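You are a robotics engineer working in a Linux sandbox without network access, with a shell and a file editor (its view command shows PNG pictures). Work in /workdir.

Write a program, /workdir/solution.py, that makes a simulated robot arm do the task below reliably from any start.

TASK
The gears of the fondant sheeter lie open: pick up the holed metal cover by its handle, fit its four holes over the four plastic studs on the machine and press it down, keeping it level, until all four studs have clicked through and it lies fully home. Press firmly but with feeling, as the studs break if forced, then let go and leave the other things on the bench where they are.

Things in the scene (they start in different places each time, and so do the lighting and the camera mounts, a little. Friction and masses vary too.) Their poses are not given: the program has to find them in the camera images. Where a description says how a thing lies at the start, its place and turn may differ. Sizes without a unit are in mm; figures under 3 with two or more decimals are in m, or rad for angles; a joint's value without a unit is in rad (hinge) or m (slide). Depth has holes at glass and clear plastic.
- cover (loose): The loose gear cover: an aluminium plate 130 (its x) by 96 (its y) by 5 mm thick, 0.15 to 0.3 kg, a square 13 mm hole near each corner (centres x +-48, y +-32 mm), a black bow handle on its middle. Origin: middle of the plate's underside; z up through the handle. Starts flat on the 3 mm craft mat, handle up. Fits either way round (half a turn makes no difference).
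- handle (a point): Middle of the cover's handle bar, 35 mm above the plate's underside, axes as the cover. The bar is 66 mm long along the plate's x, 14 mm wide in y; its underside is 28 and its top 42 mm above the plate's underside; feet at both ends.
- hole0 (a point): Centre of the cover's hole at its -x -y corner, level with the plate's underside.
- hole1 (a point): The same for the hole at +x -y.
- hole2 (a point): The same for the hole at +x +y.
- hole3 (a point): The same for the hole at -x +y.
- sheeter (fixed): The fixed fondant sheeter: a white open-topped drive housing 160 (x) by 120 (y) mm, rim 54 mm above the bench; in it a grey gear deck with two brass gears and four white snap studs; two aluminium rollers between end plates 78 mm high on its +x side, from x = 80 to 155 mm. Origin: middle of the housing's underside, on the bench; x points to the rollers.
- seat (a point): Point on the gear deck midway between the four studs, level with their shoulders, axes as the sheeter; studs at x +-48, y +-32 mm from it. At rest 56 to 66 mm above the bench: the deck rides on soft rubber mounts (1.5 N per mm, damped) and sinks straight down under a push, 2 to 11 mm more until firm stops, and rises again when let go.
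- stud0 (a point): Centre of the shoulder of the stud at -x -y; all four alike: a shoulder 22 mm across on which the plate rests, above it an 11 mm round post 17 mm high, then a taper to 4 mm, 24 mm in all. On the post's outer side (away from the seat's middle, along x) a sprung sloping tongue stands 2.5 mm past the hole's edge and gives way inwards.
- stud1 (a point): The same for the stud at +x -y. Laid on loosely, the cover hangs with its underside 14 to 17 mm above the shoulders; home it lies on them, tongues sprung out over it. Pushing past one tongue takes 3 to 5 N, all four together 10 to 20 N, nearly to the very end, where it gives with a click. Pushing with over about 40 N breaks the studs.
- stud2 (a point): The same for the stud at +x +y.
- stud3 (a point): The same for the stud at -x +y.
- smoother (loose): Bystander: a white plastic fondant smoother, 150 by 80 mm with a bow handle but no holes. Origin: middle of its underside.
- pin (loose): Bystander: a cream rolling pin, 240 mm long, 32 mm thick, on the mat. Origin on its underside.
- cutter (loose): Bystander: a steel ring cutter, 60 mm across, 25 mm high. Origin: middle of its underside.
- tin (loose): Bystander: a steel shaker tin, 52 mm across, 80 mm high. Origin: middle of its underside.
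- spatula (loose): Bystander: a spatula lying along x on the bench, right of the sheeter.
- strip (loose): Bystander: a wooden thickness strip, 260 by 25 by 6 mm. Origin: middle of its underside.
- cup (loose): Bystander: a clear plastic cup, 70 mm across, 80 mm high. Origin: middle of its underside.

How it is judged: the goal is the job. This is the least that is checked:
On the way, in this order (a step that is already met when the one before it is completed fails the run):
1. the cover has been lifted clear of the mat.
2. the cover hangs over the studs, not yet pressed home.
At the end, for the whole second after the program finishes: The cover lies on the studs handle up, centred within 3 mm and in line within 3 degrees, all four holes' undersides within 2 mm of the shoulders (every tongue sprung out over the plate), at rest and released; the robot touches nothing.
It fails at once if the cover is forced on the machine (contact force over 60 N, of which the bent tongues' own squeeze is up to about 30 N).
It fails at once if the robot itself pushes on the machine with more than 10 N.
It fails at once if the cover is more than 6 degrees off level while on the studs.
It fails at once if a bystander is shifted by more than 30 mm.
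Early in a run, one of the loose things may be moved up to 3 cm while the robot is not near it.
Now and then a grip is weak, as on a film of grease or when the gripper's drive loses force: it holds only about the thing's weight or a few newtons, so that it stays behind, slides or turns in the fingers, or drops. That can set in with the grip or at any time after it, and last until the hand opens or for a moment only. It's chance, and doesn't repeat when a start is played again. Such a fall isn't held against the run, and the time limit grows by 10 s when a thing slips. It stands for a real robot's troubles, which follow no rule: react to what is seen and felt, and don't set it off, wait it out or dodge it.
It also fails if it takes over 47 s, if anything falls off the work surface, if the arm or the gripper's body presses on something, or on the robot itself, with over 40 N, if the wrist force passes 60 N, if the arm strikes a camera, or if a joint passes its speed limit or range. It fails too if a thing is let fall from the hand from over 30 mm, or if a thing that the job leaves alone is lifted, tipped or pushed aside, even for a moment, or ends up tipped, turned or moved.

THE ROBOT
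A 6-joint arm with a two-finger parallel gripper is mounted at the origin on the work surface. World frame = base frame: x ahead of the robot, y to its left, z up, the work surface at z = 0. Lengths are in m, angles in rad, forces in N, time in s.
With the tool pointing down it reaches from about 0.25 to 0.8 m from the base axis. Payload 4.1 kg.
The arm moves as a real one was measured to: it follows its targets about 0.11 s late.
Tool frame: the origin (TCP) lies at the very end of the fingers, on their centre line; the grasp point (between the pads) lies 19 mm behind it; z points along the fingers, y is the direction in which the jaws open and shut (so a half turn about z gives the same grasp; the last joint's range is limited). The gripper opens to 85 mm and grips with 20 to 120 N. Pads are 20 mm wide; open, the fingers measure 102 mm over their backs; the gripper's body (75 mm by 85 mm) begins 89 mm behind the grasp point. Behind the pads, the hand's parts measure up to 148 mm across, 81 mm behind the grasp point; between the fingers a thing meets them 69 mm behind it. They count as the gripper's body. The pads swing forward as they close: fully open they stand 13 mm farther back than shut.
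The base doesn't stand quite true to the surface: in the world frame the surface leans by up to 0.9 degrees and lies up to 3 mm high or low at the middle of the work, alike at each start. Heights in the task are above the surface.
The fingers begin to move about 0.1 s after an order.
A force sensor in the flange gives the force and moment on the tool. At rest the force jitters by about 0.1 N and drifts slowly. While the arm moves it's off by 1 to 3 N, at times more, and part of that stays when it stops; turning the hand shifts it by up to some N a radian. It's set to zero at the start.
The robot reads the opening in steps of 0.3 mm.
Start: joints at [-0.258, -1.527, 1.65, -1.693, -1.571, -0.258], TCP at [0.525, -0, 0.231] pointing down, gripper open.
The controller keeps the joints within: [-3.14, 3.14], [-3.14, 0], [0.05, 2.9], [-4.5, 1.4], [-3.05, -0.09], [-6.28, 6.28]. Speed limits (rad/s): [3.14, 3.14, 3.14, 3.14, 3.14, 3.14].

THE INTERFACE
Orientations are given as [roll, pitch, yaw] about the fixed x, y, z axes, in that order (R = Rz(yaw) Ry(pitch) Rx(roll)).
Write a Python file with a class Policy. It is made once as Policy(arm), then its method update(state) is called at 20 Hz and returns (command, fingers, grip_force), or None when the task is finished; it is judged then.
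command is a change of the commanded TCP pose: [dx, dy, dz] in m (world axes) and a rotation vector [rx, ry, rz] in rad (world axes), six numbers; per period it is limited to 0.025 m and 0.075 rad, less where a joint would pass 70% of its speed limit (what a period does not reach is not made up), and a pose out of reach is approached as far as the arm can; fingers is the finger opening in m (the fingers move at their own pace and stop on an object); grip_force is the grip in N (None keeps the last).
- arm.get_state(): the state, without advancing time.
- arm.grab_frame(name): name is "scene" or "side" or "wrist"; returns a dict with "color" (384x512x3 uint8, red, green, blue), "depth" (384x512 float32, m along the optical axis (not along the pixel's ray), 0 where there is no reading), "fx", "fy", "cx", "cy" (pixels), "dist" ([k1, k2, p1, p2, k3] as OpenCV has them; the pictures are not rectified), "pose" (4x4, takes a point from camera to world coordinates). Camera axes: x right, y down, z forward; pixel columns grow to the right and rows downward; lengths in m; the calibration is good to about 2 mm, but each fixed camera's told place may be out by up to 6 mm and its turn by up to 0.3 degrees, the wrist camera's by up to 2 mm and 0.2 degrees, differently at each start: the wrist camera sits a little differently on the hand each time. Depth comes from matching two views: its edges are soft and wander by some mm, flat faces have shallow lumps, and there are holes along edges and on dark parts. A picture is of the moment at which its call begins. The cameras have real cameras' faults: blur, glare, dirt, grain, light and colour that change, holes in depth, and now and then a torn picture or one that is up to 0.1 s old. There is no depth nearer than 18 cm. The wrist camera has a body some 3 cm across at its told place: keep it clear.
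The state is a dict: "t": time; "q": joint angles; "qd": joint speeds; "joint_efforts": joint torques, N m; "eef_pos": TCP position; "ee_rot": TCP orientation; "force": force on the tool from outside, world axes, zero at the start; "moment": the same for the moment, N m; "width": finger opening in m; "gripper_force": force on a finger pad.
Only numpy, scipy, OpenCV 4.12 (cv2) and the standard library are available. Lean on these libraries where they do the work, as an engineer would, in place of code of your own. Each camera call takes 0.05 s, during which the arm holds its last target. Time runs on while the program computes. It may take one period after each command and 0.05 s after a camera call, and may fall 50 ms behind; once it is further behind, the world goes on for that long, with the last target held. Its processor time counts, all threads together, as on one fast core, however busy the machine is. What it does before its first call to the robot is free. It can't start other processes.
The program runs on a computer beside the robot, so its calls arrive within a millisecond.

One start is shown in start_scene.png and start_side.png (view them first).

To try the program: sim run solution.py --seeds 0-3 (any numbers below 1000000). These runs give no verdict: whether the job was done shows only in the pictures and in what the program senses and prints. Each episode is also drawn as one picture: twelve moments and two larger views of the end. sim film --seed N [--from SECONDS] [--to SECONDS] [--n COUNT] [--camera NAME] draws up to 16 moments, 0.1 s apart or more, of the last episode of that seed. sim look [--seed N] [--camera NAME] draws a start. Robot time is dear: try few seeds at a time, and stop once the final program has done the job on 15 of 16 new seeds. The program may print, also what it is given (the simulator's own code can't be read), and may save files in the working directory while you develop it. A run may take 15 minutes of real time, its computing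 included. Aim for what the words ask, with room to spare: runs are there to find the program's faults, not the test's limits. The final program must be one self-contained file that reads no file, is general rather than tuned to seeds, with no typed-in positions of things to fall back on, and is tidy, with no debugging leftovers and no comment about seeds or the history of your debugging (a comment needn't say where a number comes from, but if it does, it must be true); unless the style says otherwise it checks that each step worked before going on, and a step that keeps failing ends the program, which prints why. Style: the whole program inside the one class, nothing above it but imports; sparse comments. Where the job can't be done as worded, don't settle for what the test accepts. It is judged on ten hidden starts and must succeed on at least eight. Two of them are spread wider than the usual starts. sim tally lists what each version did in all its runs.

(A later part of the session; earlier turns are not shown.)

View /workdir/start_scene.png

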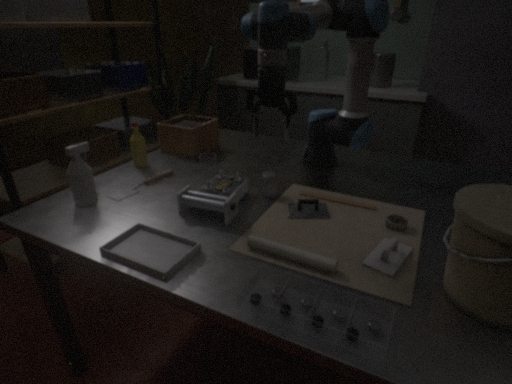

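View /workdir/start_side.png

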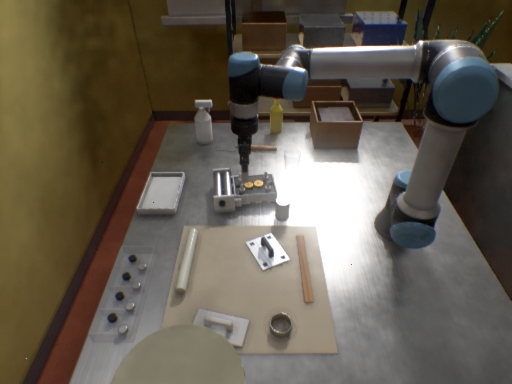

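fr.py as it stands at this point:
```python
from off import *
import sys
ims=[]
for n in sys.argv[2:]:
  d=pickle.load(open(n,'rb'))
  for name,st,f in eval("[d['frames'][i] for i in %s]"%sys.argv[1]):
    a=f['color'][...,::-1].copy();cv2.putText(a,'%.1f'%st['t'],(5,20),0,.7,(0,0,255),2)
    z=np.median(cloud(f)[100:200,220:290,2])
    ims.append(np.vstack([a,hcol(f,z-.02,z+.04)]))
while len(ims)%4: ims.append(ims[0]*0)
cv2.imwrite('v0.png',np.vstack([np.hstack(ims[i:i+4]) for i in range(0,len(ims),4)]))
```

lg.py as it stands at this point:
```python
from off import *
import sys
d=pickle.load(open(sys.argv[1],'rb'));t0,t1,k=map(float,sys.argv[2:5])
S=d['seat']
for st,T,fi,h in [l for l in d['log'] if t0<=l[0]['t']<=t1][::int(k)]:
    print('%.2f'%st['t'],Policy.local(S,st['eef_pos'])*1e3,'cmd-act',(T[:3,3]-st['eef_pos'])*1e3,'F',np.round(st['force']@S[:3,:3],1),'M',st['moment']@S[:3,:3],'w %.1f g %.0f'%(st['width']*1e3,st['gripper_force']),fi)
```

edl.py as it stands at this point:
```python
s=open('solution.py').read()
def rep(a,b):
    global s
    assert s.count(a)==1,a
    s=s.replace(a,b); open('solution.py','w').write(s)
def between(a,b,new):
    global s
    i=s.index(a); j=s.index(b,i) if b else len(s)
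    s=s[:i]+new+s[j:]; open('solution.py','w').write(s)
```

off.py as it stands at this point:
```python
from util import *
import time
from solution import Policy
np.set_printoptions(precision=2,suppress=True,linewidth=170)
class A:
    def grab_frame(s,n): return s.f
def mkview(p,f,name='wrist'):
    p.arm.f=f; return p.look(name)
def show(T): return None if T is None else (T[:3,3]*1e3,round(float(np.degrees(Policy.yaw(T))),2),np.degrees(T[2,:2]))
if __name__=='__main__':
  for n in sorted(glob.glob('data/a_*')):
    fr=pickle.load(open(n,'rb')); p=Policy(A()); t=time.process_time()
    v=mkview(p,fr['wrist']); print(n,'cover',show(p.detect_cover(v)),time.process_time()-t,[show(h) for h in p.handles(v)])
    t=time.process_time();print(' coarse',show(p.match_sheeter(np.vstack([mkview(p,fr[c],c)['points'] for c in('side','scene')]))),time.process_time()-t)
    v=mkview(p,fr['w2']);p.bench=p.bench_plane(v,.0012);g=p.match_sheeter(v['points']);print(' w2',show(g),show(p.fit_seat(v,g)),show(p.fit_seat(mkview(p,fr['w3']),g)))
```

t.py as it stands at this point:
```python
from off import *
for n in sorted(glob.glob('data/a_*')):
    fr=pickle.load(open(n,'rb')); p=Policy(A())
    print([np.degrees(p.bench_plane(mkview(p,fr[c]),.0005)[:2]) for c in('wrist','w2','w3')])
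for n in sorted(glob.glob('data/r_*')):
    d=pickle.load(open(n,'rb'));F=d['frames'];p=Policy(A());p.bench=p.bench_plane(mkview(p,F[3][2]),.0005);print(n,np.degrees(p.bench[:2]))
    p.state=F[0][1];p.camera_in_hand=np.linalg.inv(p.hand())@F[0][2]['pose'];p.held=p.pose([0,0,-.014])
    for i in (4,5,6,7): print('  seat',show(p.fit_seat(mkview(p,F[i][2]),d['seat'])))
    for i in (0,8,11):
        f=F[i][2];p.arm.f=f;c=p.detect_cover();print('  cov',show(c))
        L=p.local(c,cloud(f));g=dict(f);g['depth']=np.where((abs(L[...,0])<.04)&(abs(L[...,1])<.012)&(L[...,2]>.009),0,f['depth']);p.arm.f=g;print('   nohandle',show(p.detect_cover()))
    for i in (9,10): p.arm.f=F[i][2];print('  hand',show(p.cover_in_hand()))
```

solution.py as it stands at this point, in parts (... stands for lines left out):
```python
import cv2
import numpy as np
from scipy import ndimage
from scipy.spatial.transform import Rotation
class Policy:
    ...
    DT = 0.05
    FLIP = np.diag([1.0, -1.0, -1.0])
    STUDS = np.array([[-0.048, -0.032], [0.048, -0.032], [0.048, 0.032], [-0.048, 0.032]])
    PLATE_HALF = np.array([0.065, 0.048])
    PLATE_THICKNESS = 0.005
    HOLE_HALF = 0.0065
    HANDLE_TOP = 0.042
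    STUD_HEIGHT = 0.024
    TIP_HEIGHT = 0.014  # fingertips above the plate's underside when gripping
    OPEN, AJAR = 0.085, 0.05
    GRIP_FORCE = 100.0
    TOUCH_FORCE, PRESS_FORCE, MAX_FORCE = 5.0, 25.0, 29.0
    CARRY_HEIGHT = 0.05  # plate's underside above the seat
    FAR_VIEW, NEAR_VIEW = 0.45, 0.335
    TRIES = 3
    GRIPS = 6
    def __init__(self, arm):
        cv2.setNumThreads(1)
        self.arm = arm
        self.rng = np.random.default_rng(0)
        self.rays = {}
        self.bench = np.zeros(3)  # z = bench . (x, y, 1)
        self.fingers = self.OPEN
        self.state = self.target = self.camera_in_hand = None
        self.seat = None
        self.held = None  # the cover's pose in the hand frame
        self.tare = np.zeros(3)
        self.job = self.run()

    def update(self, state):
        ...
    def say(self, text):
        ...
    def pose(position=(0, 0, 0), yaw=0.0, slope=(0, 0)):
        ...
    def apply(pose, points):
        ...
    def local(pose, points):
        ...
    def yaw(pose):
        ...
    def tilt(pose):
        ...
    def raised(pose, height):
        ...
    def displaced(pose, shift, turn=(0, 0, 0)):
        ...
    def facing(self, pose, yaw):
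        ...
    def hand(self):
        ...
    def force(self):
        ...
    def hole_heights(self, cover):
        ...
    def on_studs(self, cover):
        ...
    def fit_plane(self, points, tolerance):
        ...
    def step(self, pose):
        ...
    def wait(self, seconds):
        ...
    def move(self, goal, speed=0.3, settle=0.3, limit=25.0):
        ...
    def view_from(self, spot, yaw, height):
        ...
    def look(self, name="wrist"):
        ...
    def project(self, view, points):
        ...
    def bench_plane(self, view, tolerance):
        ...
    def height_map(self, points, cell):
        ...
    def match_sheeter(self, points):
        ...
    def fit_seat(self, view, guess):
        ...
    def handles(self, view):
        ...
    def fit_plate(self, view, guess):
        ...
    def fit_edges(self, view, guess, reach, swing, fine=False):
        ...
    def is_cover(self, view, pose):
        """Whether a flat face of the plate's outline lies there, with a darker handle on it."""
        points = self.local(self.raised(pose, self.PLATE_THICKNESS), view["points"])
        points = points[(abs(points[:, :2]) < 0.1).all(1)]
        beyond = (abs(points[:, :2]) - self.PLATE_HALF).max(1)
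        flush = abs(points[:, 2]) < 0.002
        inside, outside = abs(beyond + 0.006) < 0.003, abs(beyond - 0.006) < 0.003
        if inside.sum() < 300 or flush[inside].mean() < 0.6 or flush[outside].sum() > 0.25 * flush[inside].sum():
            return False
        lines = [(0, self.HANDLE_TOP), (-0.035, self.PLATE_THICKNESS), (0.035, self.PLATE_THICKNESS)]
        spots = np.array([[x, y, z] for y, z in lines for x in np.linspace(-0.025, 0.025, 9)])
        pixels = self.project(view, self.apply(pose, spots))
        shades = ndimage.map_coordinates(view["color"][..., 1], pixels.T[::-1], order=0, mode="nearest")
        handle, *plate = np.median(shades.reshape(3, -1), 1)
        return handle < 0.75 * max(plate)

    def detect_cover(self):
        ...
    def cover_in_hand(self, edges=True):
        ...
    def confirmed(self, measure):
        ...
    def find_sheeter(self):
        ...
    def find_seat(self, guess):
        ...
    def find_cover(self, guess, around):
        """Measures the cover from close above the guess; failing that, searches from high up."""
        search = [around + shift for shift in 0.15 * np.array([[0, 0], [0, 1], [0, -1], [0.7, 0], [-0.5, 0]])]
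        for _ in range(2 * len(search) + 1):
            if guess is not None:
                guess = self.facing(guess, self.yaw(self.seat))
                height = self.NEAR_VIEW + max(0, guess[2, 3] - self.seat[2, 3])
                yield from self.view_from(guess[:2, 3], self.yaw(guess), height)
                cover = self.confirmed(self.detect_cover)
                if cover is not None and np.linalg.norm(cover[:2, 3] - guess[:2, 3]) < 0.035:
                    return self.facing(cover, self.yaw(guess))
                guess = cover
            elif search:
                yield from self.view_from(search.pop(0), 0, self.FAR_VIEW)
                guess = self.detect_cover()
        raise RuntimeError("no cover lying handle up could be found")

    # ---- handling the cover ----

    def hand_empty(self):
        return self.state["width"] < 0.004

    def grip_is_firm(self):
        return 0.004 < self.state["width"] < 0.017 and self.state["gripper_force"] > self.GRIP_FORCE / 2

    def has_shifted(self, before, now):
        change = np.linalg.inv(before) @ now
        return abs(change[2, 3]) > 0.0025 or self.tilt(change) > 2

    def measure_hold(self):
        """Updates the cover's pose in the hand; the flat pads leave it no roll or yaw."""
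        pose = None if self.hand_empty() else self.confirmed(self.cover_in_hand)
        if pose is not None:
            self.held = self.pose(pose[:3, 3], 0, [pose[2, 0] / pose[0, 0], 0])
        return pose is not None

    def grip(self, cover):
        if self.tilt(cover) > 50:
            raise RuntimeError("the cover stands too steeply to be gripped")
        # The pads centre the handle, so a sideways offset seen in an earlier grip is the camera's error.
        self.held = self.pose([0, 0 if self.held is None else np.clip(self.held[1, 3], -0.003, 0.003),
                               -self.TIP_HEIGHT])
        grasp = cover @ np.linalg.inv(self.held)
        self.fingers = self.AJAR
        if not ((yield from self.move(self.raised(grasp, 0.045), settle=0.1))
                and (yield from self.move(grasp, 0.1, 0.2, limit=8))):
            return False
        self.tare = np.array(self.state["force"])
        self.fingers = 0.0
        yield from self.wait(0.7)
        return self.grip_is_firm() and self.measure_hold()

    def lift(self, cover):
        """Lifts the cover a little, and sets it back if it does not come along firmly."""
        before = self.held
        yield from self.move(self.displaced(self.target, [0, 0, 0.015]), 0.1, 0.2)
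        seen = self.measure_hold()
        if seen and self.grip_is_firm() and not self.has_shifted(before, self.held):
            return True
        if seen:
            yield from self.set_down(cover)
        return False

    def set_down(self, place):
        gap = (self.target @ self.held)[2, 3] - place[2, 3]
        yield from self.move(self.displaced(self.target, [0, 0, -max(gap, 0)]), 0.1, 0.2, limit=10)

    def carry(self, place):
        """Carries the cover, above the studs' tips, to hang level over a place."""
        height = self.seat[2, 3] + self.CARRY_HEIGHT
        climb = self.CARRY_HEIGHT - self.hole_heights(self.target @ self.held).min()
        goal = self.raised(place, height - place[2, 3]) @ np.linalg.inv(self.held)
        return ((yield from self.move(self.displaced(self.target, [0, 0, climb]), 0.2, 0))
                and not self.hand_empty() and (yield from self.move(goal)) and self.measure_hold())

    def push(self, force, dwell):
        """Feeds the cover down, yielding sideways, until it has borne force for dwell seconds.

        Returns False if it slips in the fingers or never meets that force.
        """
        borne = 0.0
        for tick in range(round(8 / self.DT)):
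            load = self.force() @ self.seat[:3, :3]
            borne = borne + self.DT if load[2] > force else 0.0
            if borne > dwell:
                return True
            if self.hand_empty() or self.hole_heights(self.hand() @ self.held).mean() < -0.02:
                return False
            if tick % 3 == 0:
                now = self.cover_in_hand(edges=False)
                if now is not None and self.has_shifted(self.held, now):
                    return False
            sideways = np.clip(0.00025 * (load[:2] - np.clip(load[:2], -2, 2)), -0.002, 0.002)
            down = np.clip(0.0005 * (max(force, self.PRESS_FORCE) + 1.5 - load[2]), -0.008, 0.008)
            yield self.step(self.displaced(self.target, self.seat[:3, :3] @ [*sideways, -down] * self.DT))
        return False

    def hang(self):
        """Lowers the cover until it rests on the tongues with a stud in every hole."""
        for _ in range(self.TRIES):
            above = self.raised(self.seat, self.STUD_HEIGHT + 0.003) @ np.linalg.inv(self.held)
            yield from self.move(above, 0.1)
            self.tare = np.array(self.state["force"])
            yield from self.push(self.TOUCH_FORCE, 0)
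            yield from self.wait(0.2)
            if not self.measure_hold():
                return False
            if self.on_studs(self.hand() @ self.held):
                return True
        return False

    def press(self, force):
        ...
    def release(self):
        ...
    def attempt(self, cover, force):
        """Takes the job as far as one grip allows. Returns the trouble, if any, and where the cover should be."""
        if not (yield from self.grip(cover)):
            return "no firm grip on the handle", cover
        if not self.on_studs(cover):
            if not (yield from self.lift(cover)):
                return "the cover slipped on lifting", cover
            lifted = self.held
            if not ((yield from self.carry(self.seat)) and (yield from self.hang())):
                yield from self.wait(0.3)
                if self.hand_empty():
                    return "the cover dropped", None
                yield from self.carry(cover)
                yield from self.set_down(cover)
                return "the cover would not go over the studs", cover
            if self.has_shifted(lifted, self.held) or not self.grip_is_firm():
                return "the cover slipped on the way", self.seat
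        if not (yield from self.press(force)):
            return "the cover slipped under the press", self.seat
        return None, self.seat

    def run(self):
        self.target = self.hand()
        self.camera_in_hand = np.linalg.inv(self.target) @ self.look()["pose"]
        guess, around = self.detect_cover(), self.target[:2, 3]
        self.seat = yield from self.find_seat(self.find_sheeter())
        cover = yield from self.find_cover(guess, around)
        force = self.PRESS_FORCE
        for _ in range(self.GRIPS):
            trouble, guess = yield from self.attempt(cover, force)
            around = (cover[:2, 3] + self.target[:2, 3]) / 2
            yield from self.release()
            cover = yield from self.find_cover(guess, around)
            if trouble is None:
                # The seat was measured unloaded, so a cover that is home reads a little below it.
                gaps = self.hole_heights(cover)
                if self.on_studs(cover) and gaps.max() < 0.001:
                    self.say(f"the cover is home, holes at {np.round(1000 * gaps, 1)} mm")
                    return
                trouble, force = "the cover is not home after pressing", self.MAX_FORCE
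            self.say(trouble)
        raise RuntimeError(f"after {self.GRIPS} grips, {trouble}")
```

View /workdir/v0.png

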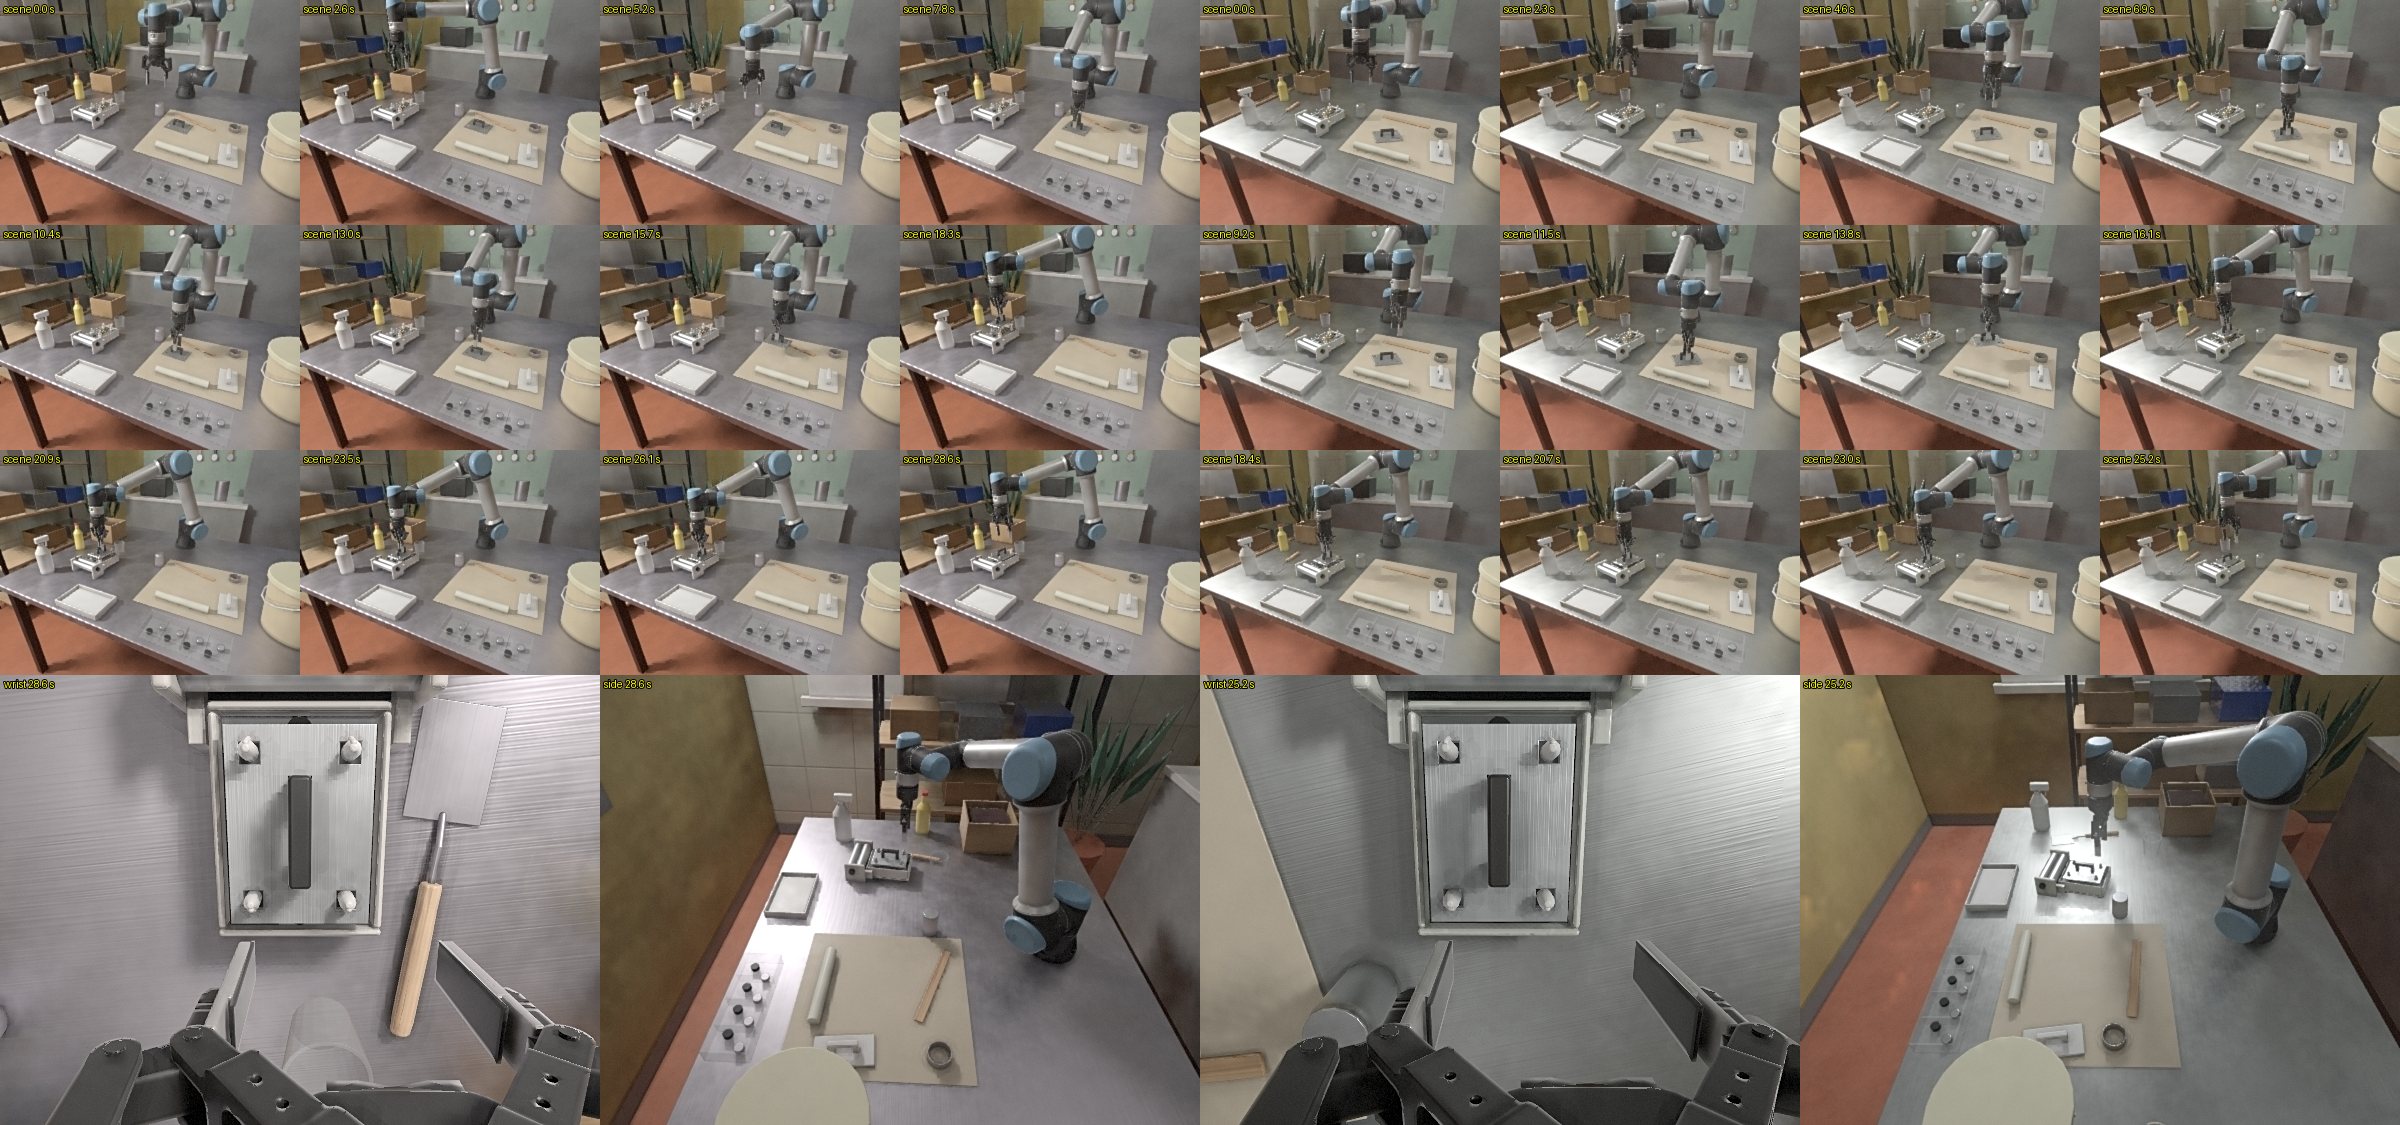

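```bash
cd /workdir; ./mk.sh "d<0.26 and p[2]>0.05"; sim run dbg.py --seeds 9; ./mk.sh "d<0.15 and p[2]>0.05"; sim run dbg.py --seeds 10; ./mk.sh "d<0.05 and p[2]>0.05"; sim run dbg.py --seeds 11;  ./mk.sh "d<0.01 and p[2]<0.02"; sim run dbg.py --seeds 12
```

```text
seed 9: ran (36.39 s, 0.94 s of it while the program computed)
  peaks (forces smoothed over 0.04 s; joint_speed as a share of its limit): {'wrist_N': 26.89, 'joint_speed': 0.36}
  printed:
       grip 5.0 [193.  256.3 -59.1] yaw -19.9 tilt 0.2
       hold 7.7 True [  0.3  -0.9 -14.7] tilt 0.1 w 8.2 g 102
       hold 8.4 True [  0.4  -1.  -14.6] tilt 0.1 w 8.2 g 101
       FAULT 9.7667 [153.  202.5  64.7]
       hold 10.9 False [  0.4  -1.  -14.6] tilt 0.1 w 17.0 g 0
       hold 13.4 False [  0.4  -1.  -14.6] tilt 0.1 w 17.0 g 0
     18.5 s: the cover would not go over the studs
       grip 18.5 [ 91.9 142.9 -60. ] yaw -2.4 tilt 2.5
       hold 21.0 True [  0.4  -1.2 -14.7] tilt 0.2 w 8.2 g 101
       hold 21.7 True [  0.5  -1.2 -14.7] tilt 0.1 w 8.2 g 101
       hold 23.7 True [  0.4  -0.4 -14.7] tilt 0.1 w 8.2 g 101
       hold 27.5 True [  0.4  -1.2 -14.7] tilt 0.1 w 8.2 g 101
     34.9 s: the cover is home, holes at [-1.1 -1.2 -1.3 -1.2] mm
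    data/r_53948.pkl
seed 9 drawn, picture: /workdir/pics/film_17_9.png
1 run
seed 10: ran (36.16 s, 0.86 s of it while the program computed)
  peaks (forces smoothed over 0.04 s; joint_speed as a share of its limit): {'wrist_N': 25.86, 'joint_speed': 0.24}
  printed:
       grip 5.1 [-51.1 312.8 -59.3] yaw 38.0 tilt 0.2
       hold 7.6 True [  0.8   1.  -14.5] tilt 0.1 w 8.5 g 102
       hold 8.3 True [  0.8   1.1 -14.5] tilt 0.2 w 8.5 g 101
       FAULT 10.0167 [-21.6 131.9  64.4]
       hold 10.8 False [  0.8   1.1 -14.5] tilt 0.2 w 17.0 g 0
       hold 13.2 False [  0.8   1.1 -14.5] tilt 0.2 w 17.0 g 0
     18.7 s: the cover would not go over the studs
       grip 18.7 [-13.1 152.6 -62.3] yaw -9.9 tilt 0.2
       hold 21.2 True [  0.3   0.9 -14.6] tilt 0.0 w 8.5 g 102
       hold 21.9 True [  0.3   0.8 -14.6] tilt 0.0 w 8.5 g 101
       hold 23.9 True [  0.5   1.3 -14.6] tilt 0.0 w 8.5 g 101
       hold 28.2 True [  0.4   0.3 -14.5] tilt 0.1 w 8.5 g 102
     34.6 s: the cover is home, holes at [-1.2 -1.1 -1.2 -1.2] mm
    data/r_85260.pkl
seed 10 drawn, picture: /workdir/pics/film_18_10.png
1 run
seed 11: ran (30.07 s, 1.23 s of it while the program computed)
  peaks (forces smoothed over 0.04 s; joint_speed as a share of its limit): {'wrist_N': 11.57, 'joint_speed': 0.41}
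  printed:
       grip 5.7 [-306.3  403.   -56.4] yaw -36.3 tilt 0.1
       hold 8.3 True [ -0.   -0.9 -14.7] tilt 0.1 w 8.5 g 102
       hold 9.0 True [ -0.2  -0.9 -14.8] tilt 0.1 w 8.5 g 100
       FAULT 11.5083 [-27.1  36.9  64.6]
       hold 12.1 False [ -0.2  -0.9 -14.8] tilt 0.1 w 17.0 g 0
       hold 15.1 False [ -0.2  -0.9 -14.8] tilt 0.1 w 17.0 g 0
    Giving up: no cover lying handle up could be found
    data/r_49273.pkl
seed 11 drawn, picture: /workdir/pics/film_19_11.png
1 run
seed 12: ran (29.38 s, 0.68 s of it while the program computed)
  peaks (forces smoothed over 0.04 s; joint_speed as a share of its limit): {'wrist_N': 26.78, 'joint_speed': 0.21}
  printed:
       grip 5.1 [-88.4 342.1 -60.8] yaw 78.4 tilt 0.3
       hold 7.7 True [  1.   -0.4 -13.9] tilt 0.1 w 8.5 g 102
       hold 8.4 True [  1.   -0.4 -13.9] tilt 0.0 w 8.5 g 101
       hold 11.4 True [  1.2   0.7 -13.9] tilt 0.0 w 8.5 g 101
       hold 15.1 True [  1.1  -0.3 -13.9] tilt 0.0 w 8.5 g 101
       FAULT 16.5583 [-1.  -0.6 19.8]
     18.7 s: the cover slipped under the press
       grip 18.7 [-0.4 -1.2  8. ] yaw -0.1 tilt 0.1
       hold 21.1 True [  0.5  -0.  -14.2] tilt 0.0 w 8.2 g 102
     27.9 s: the cover is home, holes at [-1.8 -1.9 -2.  -1.9] mm
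    data/r_46054.pkl
seed 12 drawn, picture: /workdir/pics/film_20_12.png
1 run
```

View /workdir/pics/film_19_11.png

```bash
cd /workdir; export OPENBLAS_NUM_THREADS=1; python3 fr.py "range(-8,0)" data/r_49273.pkl; python3 lg.py data/r_46054.pkl 20 27 4
```

View /workdir/v0.png

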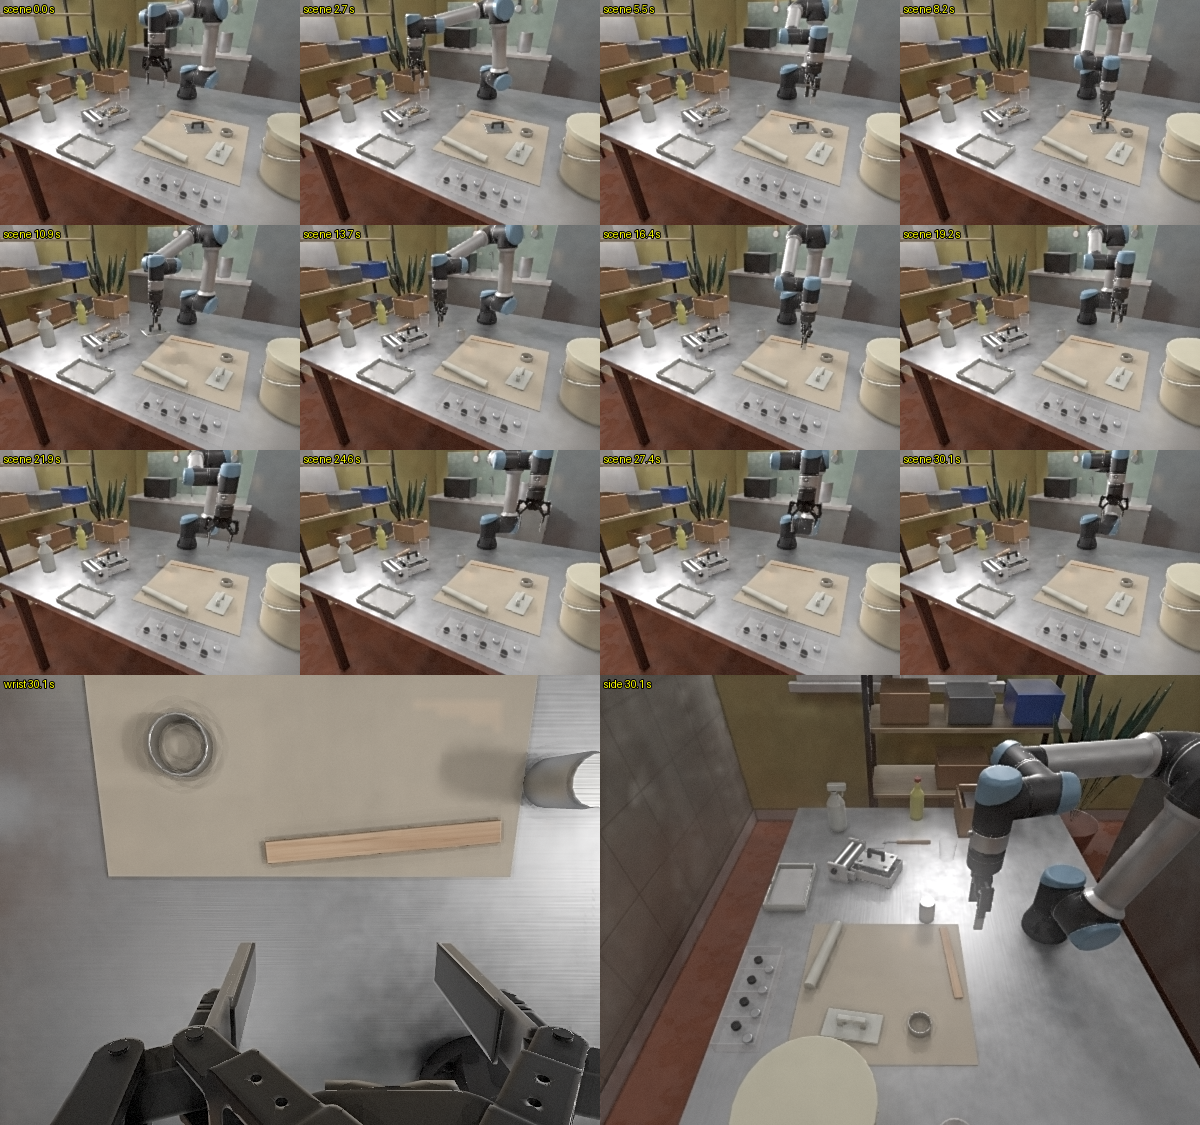

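```text
20.03 [-0.37 -0.99 34.26] cmd-act [  0.03   0.01 -10.09] F [-1.8  1.   0.9] M [ 0.02 -0.09  0.07] w 50.1 g 0 0.05
20.23 [-0.47 -0.98 23.31] cmd-act [ 0.08 -0.03 -1.32] F [-0.2  1.2  0.3] M [-0.04 -0.    0.03] w 50.1 g 0 0.05
20.43 [-0.4  -0.99 22.  ] cmd-act [ 0.02  0.   -0.02] F [-0.7  0.4  0.5] M [-0.   -0.04  0.02] w 50.1 g 0 0.0
20.63 [-0.38 -0.99 21.98] cmd-act [0. 0. 0.] F [-0.6  0.6  0.4] M [-0.   -0.03  0.04] w 29.0 g 0 0.0
20.83 [-0.36 -0.74 22.02] cmd-act [-0.09 -0.23 -0.03] F [-0.6  2.2  1. ] M [ 0.56 -0.04  0.08] w 8.2 g 102 0.0
21.03 [-0.36 -0.76 22.01] cmd-act [-0.08 -0.21 -0.03] F [-0.6  2.2  1.2] M [ 0.54 -0.05  0.08] w 8.2 g 102 0.0
21.33 [-0.36 -0.77 22.01] cmd-act [-0.08 -0.19 -0.02] F [-0.6  2.   1.1] M [ 0.52 -0.04  0.08] w 8.2 g 102 0.0
21.58 [-0.36 -0.79 22.  ] cmd-act [-0.07 -0.18 -0.82] F [-0.7  1.8  1.1] M [ 0.48 -0.02  0.01] w 8.2 g 102 0.0
21.83 [-0.29 -0.79 20.88] cmd-act [-0.14 -0.15 -1.3 ] F [-2.   1.9  3.8] M [0.57 0.15 0.03] w 8.2 g 102 0.0
22.08 [-0.2  -0.8  19.51] cmd-act [-0.23 -0.12 -1.52] F [-2.1  2.6  5.7] M [0.55 0.31 0.06] w 8.2 g 102 0.0
22.38 [-0.16 -0.82 17.78] cmd-act [-0.27 -0.08 -1.4 ] F [-2.5  2.4  6.1] M [0.51 0.28 0.08] w 8.2 g 102 0.0
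22.63 [-0.12 -0.82 16.38] cmd-act [-0.3  -0.07 -1.59] F [-2.3  1.6  6.8] M [0.58 0.38 0.04] w 8.2 g 102 0.0
22.88 [-0.3  -0.81 14.54] cmd-act [-0.13 -0.13 -1.35] F [-1.8  1.6  3.3] M [0.49 0.05 0.07] w 8.2 g 102 0.0
23.18 [-0.53 -0.75 12.45] cmd-act [ 0.08 -0.25 -0.87] F [-2.5  2.   1.3] M [0.55 0.3  0.03] w 8.2 g 102 0.0
23.43 [-0.39 -0.71 11.23] cmd-act [-0.07 -0.24 -1.25] F [-2.9  2.7  3.9] M [0.64 0.42 0.04] w 8.2 g 102 0.0
23.68 [-0.32 -0.7   9.86] cmd-act [-0.16 -0.21 -1.48] F [-3.4  3.4  5.5] M [0.68 0.63 0.06] w 8.2 g 102 0.0
23.98 [-0.28 -0.67  8.2 ] cmd-act [-0.22 -0.15 -1.41] F [-3.7  3.6  7.5] M [0.65 0.85 0.02] w 8.2 g 102 0.0
24.23 [-0.26 -0.66  6.87] cmd-act [-0.29 -0.09 -1.68] F [-5.   3.7  9.9] M [0.62 1.07 0.05] w 8.2 g 103 0.0
24.48 [-0.25 -0.65  5.5 ] cmd-act [-0.4  -0.04 -1.86] F [-5.   2.4 12.8] M [0.65 1.21 0.03] w 8.2 g 103 0.0
24.78 [ 0.11 -0.67  4.9 ] cmd-act [-0.93  0.19 -1.82] F [-8.   4.3 26. ] M [0.89 2.07 0.04] w 8.2 g 104 0.0
25.03 [ 0.1  -0.66  4.89] cmd-act [-1.12  0.3  -1.86] F [-6.1  3.7 25.9] M [0.78 1.64 0.05] w 8.2 g 104 0.0
25.28 [ 0.07 -0.64  4.87] cmd-act [-1.21  0.36 -1.98] F [-5.2  3.4 26. ] M [0.71 1.3  0.05] w 8.2 g 104 0.0
25.58 [ 0.06 -0.64  4.86] cmd-act [-1.3   0.42 -2.03] F [-4.7  3.3 26.3] M [0.64 1.09 0.06] w 8.2 g 105 0.0
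25.78 [-0.09 -0.59  5.03] cmd-act [-1.17  0.34  0.19] F [ 2.   2.6 11.6] M [ 0.39 -0.92  0.06] w 8.2 g 103 0.0
25.98 [-0.54 -0.56  6.6 ] cmd-act [-0.74  0.19  1.03] F [1.2 2.5 7.5] M [ 0.22 -0.65  0.08] w 8.2 g 102 0.0
26.18 [-0.77 -0.55  8.5 ] cmd-act [-0.52  0.12 -0.27] F [1.  1.7 5.8] M [ 0.18 -0.44  0.02] w 8.2 g 102 0.05
26.38 [-1.3  -0.57  8.23] cmd-act [-0.    0.   -0.01] F [-0.2 -0.   0.7] M [ 0.02 -0.    0.03] w 36.8 g 0 0.05
26.58 [-1.3  -0.56  8.23] cmd-act [-0.01  0.    1.88] F [-0.5 -0.   0.3] M [ 0.01 -0.03  0.02] w 50.1 g 0 0.05
26.78 [-1.59 -0.53 16.04] cmd-act [ 0.19 -0.11 24.25] F [-1.2  0.3 -1.5] M [-0.02 -0.07  0.06] w 50.1 g 0 0.05
26.98 [-1.12 -0.62 47.52] cmd-act [-0.21  0.1  15.71] F [-0.8  0.6  0.6] M [-0.03 -0.06  0.06] w 50.1 g 0 0.05
```

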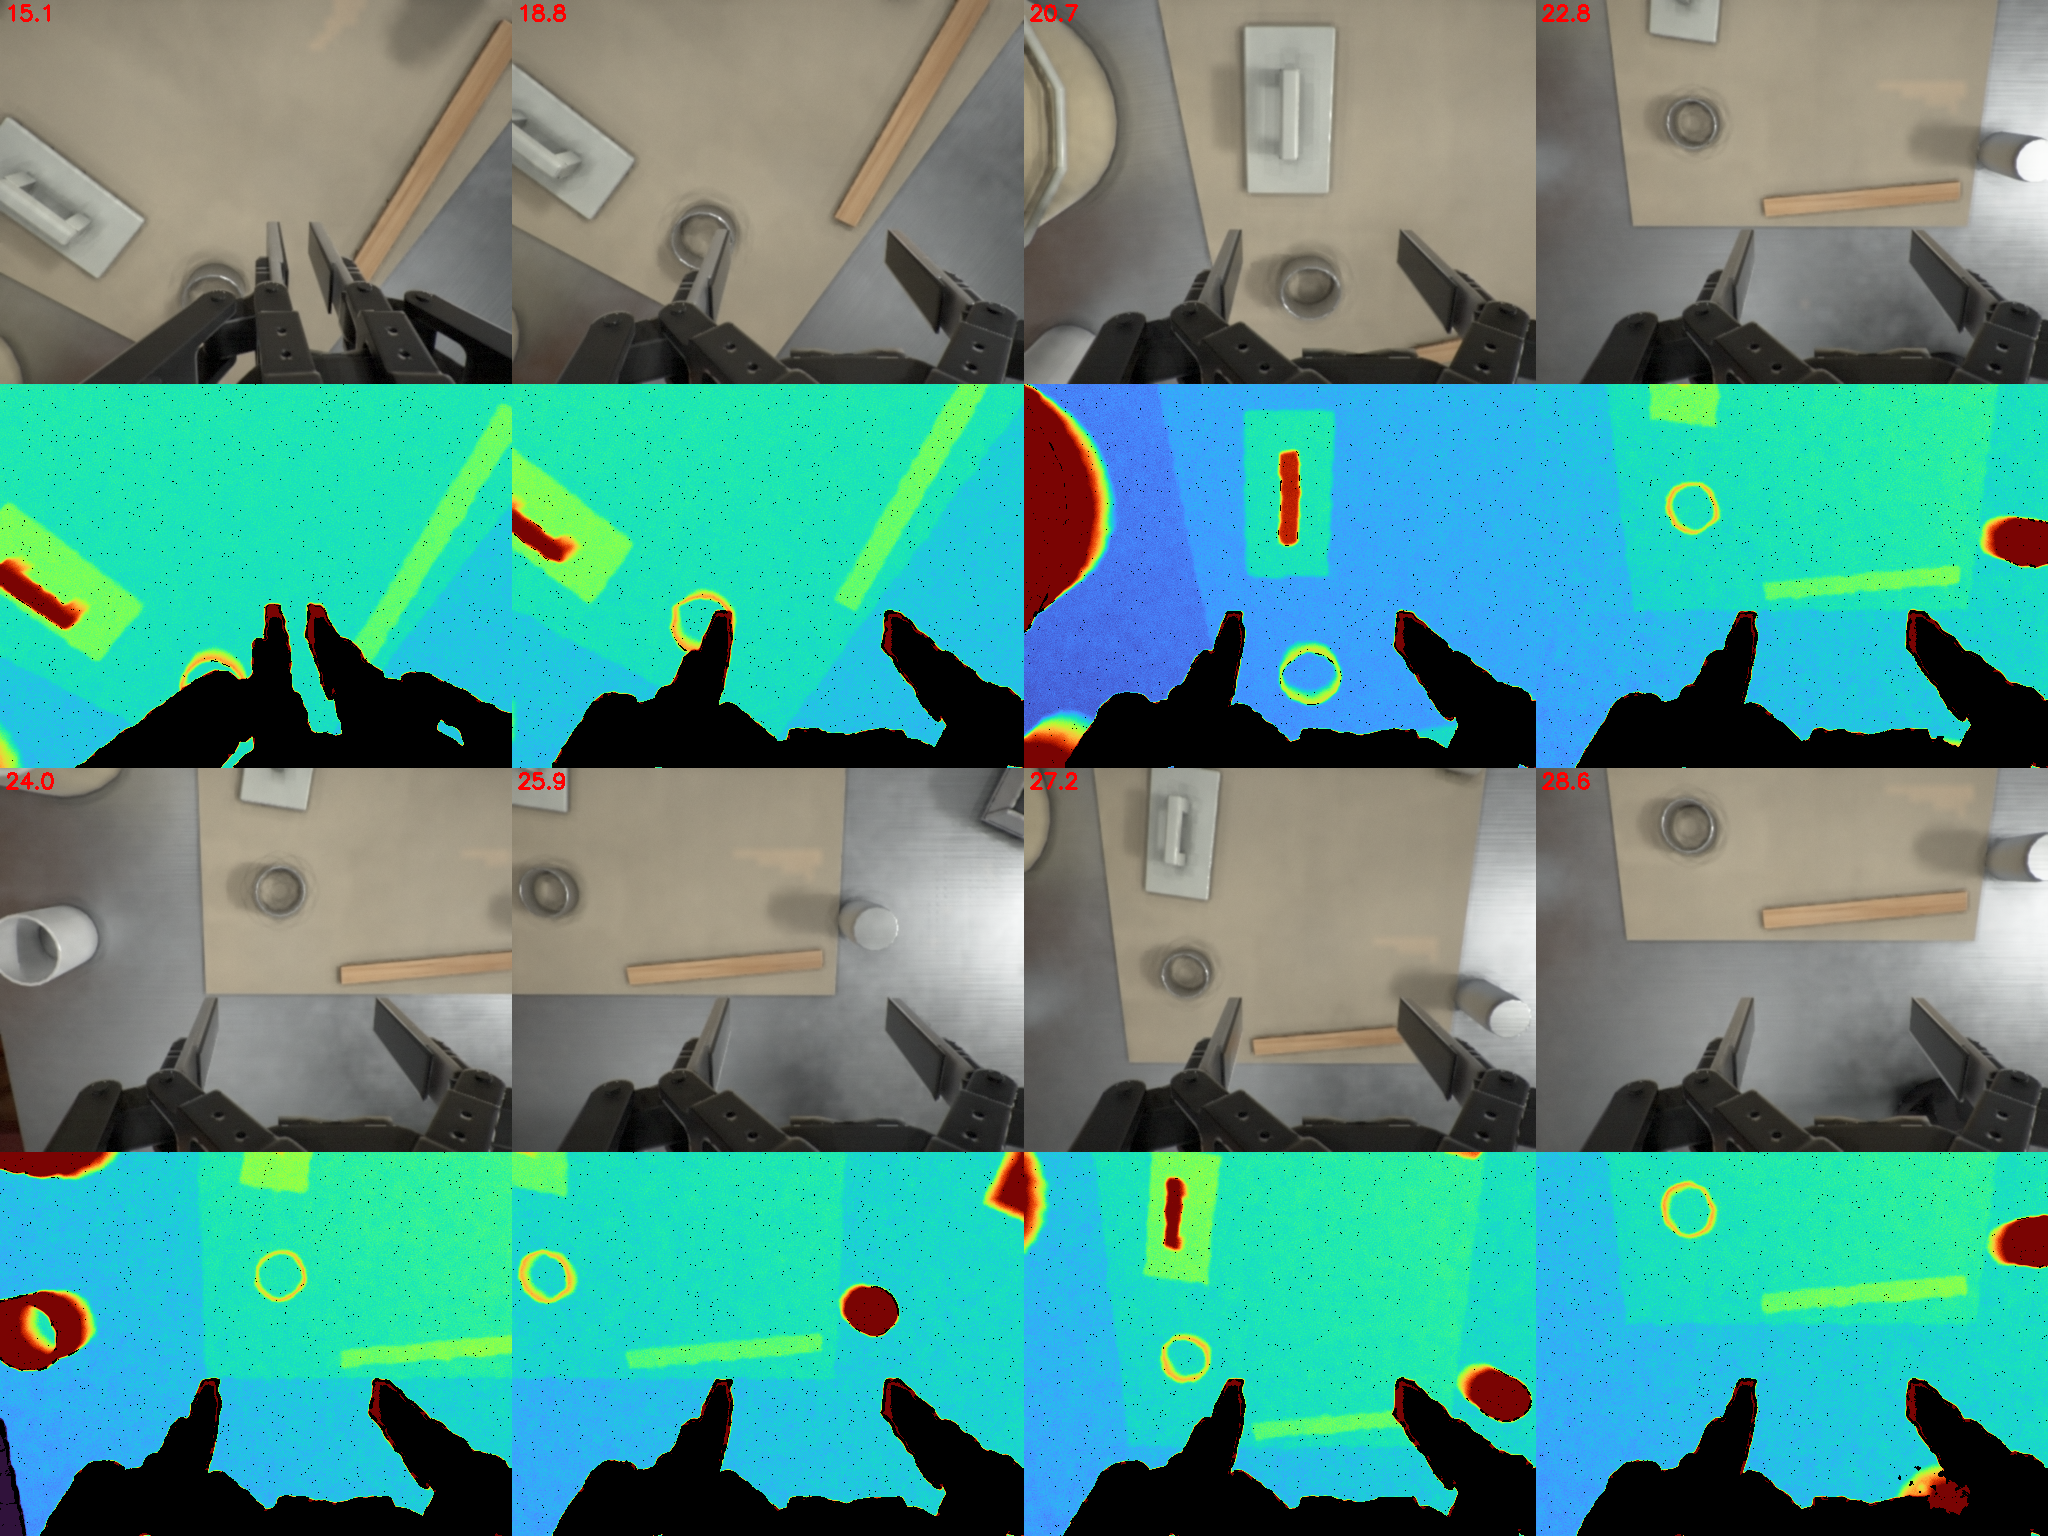

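```bash
cd /workdir; cat > ed.py <<'E'
from edl import *
between("        beyond = (abs(points[:, :2])","        lines = [(0,",'''        beyond = abs(points[:, :2]) - self.PLATE_HALF
        flush = abs(points[:, 2]) < 0.002
        inside, outside = (abs(beyond.max(1) - offset) < 0.003 for offset in (-0.006, 0.006))
        sides = [inside & (beyond.argmax(1) == axis) & (sign * points[:, axis] > 0)
                 for axis in (0, 1) for sign in (-1, 1)]
        shares = [flush[side].mean() for side in (s & (points[:, 2] < 0.02) for s in sides) if side.sum() > 40]
        if len(shares) < 3 or min(shares) < 0.5 or flush[outside].sum() > 0.3 * flush[inside].sum():
            return False
''')
rep('''        search = [around + shift for shift in 0.15 * np.array([[0, 0], [0, 1], [0, -1], [0.7, 0], [-0.5, 0]])]
''','''        seat = self.seat[:2, 3]
        search = [around, seat, 2 * around - seat, around + [0.1, 0], around - [0.08, 0]]
''')
rep("around = (cover[:2, 3] + self.target[:2, 3]) / 2","around = (cover[:2, 3] + self.seat[:2, 3]) / 2")
between("    def hand_empty","    def has_shifted",'''    def holding(self):
        return 0.004 < self.state["width"] < 0.016

    def grip_is_firm(self):
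        return self.holding() and self.state["gripper_force"] > self.GRIP_FORCE / 2

''')
between("    def measure_hold","        grasp = cover @",'''    def measure_hold(self):
        """Updates the cover's pose in the hand; the flat pads leave it no roll or yaw."""
        pose = self.confirmed(self.cover_in_hand) if self.holding() else None
        if pose is not None:
            self.side_offsets.append(pose[1, 3])
            self.held = self.pose([pose[0, 3], self.side_offset(), pose[2, 3]], 0, [pose[2, 0] / pose[0, 0], 0])

    def side_offset(self):
        """The pads centre the handle, so any sideways offset seen is the camera's own fixed error."""
        return np.clip(np.median(self.side_offsets or [0]), -0.003, 0.003)

    def grip(self, cover):
        if self.tilt(cover) > 50:
            raise RuntimeError("the cover stands too steeply to be gripped")
        self.held = self.pose([0, self.side_offset(), -self.TIP_HEIGHT])
''')
rep("        self.tare = np.zeros(3)\n","        self.side_offsets = []\n        self.tare = np.zeros(3)\n")
rep("        return self.grip_is_firm() and self.measure_hold()\n","        self.measure_hold()\n        return self.grip_is_firm()\n")
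between("        seen = self.measure_hold()","    def set_down",'''        self.measure_hold()
        if self.grip_is_firm() and not self.has_shifted(before, self.held):
            return True
        if self.holding():
            yield from self.set_down(cover)
        return False

''')
between("        return ((yield from self.move(self.displaced(self.target, [0, 0, climb])","    def push",'''        return ((yield from self.move(self.displaced(self.target, [0, 0, climb]), 0.2, 0))
                and self.holding() and (yield from self.move(goal)) and self.holding())

''')
rep("if self.hand_empty() or self.hole_heights","if not self.holding() or self.hole_heights")
rep('''in every hole."""
''','''in every hole."""
        self.measure_hold()
''')
rep('''            if not self.measure_hold():
                return False
''','''            if not self.holding():
                return False
            self.measure_hold()
''')
rep("                if self.hand_empty():","                if not self.holding():")
rep("GRIPS = 6","GRIPS = 5")
E
python3 ed.py; grep -n hand_empty solution.py; cat > t.py <<'E'
from off import *
for n in sorted(glob.glob('data/a_*')):
    p=Policy(A());p.arm.f=pickle.load(open(n,'rb'))['wrist'];print(n,show(p.detect_cover()))
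for n in sorted(glob.glob('data/r_*')):
    d=pickle.load(open(n,'rb'));p=Policy(A());p.bench=d['bench'];o=[]
    for name,st,f in d['frames']:
        if name=='wrist' and st['width']>.06:
            p.arm.f=f;c=p.detect_cover();o.append('%.0f:%s'%(st['t'],None if c is None else (c[:3,3]*1e3).astype(int)))
    print(n,*o)
E
export OPENBLAS_NUM_THREADS=1; python3 t.py
sed -i "s/s.fault=1; print/s.fault=1; s.tf=st['t']; print/; s/if s.fingers>0: s.fault=2/if s.fingers>0 or st['t']>s.tf+0.45: s.fault=2/" mk.sh
```

```bash
cd /workdir; ./mk.sh "d<0.05 and p[2]>0.05"; sim run dbg.py --seeds 11; ./mk.sh "d<0.115 and p[2]>0.05"; sim run dbg.py --seeds 13-14
```

```text
data/a_10089.pkl (array([507.12, 213.6 ,   5.04]), 17.64, array([ 0.25, -0.2 ]))
data/a_5272.pkl (array([458.72, 139.  ,   4.74]), 53.86, array([-0.11, -0.24]))
data/a_76436.pkl (array([566.03, 143.99,   4.02]), 152.39, array([-0.47,  0.22]))
data/a_9117.pkl (array([569.96, 167.14,   7.13]), 87.15, array([-0.2, -0.1]))
data/a_94796.pkl (array([502.76, 229.23,   6.99]), 141.31, array([-0.4 , -0.13]))
data/a_94833.pkl (array([508.27,  94.09,   8.34]), 103.3, array([-0.02, -0.29]))
data/r_12104.pkl 0:[570 167   7] 2:None 3:None 3:None 3:None 3:None 5:[593 155   7] 20:[ 531 -229   61]
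data/r_38591.pkl 0:[565 143   4] 2:None 4:None 4:None 4:None 4:None 6:[581 155   5] 21:[ 449 -337   58]
data/r_46054.pkl 0:[558 218   6] 2:None 3:None 5:[546 227   6] 19:[ 543 -126   75] 28:[ 542 -126   65]
data/r_48435.pkl 0:[502 229   7] 2:None 3:None 3:None 3:None 3:None 5:[506 213   7] 20:[ 522 -150   62]
data/r_49273.pkl 0:[428 199   4] 2:None 3:None 6:[419 227   5] 19:None 21:None 23:None 24:None 26:None 27:None 29:None
data/r_53948.pkl 0:[603 104   7] 2:None 3:None 5:[621 113   7] 17:[547 -19   7] 18:[548 -19   6] 35:[ 488 -180   65]
data/r_85260.pkl 0:[590  74   5] 2:None 3:None 5:[597  54   6] 17:[ 589 -111    3] 19:[ 589 -110    2] 35:[ 559 -261   63]
```

```text
seed 11: ran (28.14 s, 0.69 s of it while the program computed)
  peaks (forces smoothed over 0.04 s; joint_speed as a share of its limit): {'wrist_N': 27.42, 'joint_speed': 0.41}
  printed:
       grip 5.7 [-305.8  403.6  -56.3] yaw -36.5 tilt 0.1
       hold 8.2 None [ -0.3  -1.1 -14.7] tilt 0.0 w 8.5 g 102
       hold 8.9 None [ -0.3  -1.1 -14.7] tilt 0.0 w 8.5 g 100
       FAULT 11.4417 [-27.   37.1  64.6]
     17.6 s: the cover dropped
       grip 17.6 [-0.1 -0.8  9.8] yaw -0.6 tilt 0.2
       hold 20.0 None [  0.3  -1.1 -14.4] tilt 0.1 w 8.5 g 102
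     26.6 s: the cover is home, holes at [-1.1 -1.  -1.  -1.1] mm
    data/r_49273.pkl
seed 11 drawn, picture: /workdir/pics/film_21_11.png
1 run
seed 13: ran (34.06 s, 0.96 s of it while the program computed)
  peaks (forces smoothed over 0.04 s; joint_speed as a share of its limit): {'wrist_N': 25.5, 'joint_speed': 0.56}
  printed:
       grip 5.8 [-86.2 388.7 -55.4] yaw -79.1 tilt 0.1
       hold 8.3 None [ -0.6  -1.4 -14.3] tilt 0.1 w 8.5 g 102
       hold 9.0 None [ -0.6  -1.4 -14.3] tilt 0.0 w 8.5 g 101
       FAULT 11.1917 [-21.9 103.8  64.2]
     17.2 s: the cover dropped
       grip 17.2 [-6.4 19.5 18. ] yaw 0.1 tilt 23.3
       hold 19.9 None [  0.1  -1.4 -15.2] tilt 0.1 w 8.2 g 101
       hold 20.7 None [  0.1  -1.6 -15.2] tilt 0.1 w 8.2 g 101
       hold 22.3 None [  0.1  -1.8 -15.3] tilt 0.1 w 8.2 g 101
       hold 26.1 None [  0.1  -1.7 -15.2] tilt 0.2 w 8.2 g 102
     32.5 s: the cover is home, holes at [-1.1 -1.2 -1.3 -1.2] mm
    data/r_82854.pkl
seed 14: ran (37.98 s, 1.12 s of it while the program computed)
  peaks (forces smoothed over 0.04 s; joint_speed as a share of its limit): {'wrist_N': 26.0, 'joint_speed': 0.36}
  printed:
       grip 6.0 [207.2 395.3 -53.6] yaw 47.8 tilt 0.2
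       hold 8.6 None [  1.   -0.8 -14.2] tilt 0.1 w 8.5 g 102
       hold 9.3 None [  0.6  -0.8 -19. ] tilt 1.1 w 7.5 g 106
     11.9 s: the cover slipped on lifting
       grip 11.9 [207.9 394.7 -53.6] yaw 47.7 tilt 0.2
       hold 14.4 None [  1.1  -0.8 -14.1] tilt 0.1 w 8.5 g 102
       hold 15.1 None [  1.1  -0.8 -14.1] tilt 0.0 w 8.5 g 101
       FAULT 17.225 [49.2 95.1 64. ]
     22.2 s: the cover dropped
       grip 22.2 [31.1 38.8 17.7] yaw 5.3 tilt 18.2
       hold 24.8 None [ -0.   -0.8 -14.7] tilt 0.0 w 8.5 g 102
       hold 25.5 None [  0.   -0.8 -14.7] tilt 0.1 w 8.5 g 101
       hold 27.0 None [  0.4  -0.8 -14.7] tilt 0.0 w 8.5 g 101
       hold 30.9 None [  0.4  -0.8 -14.8] tilt 0.1 w 8.5 g 102
     36.5 s: the cover is home, holes at [-1.5 -1.5 -1.4 -1.4] mm
    data/r_63619.pkl
seed 13 drawn, picture: /workdir/pics/film_23_13.png
seed 14 drawn, picture: /workdir/pics/film_23_14.png
2 run
```

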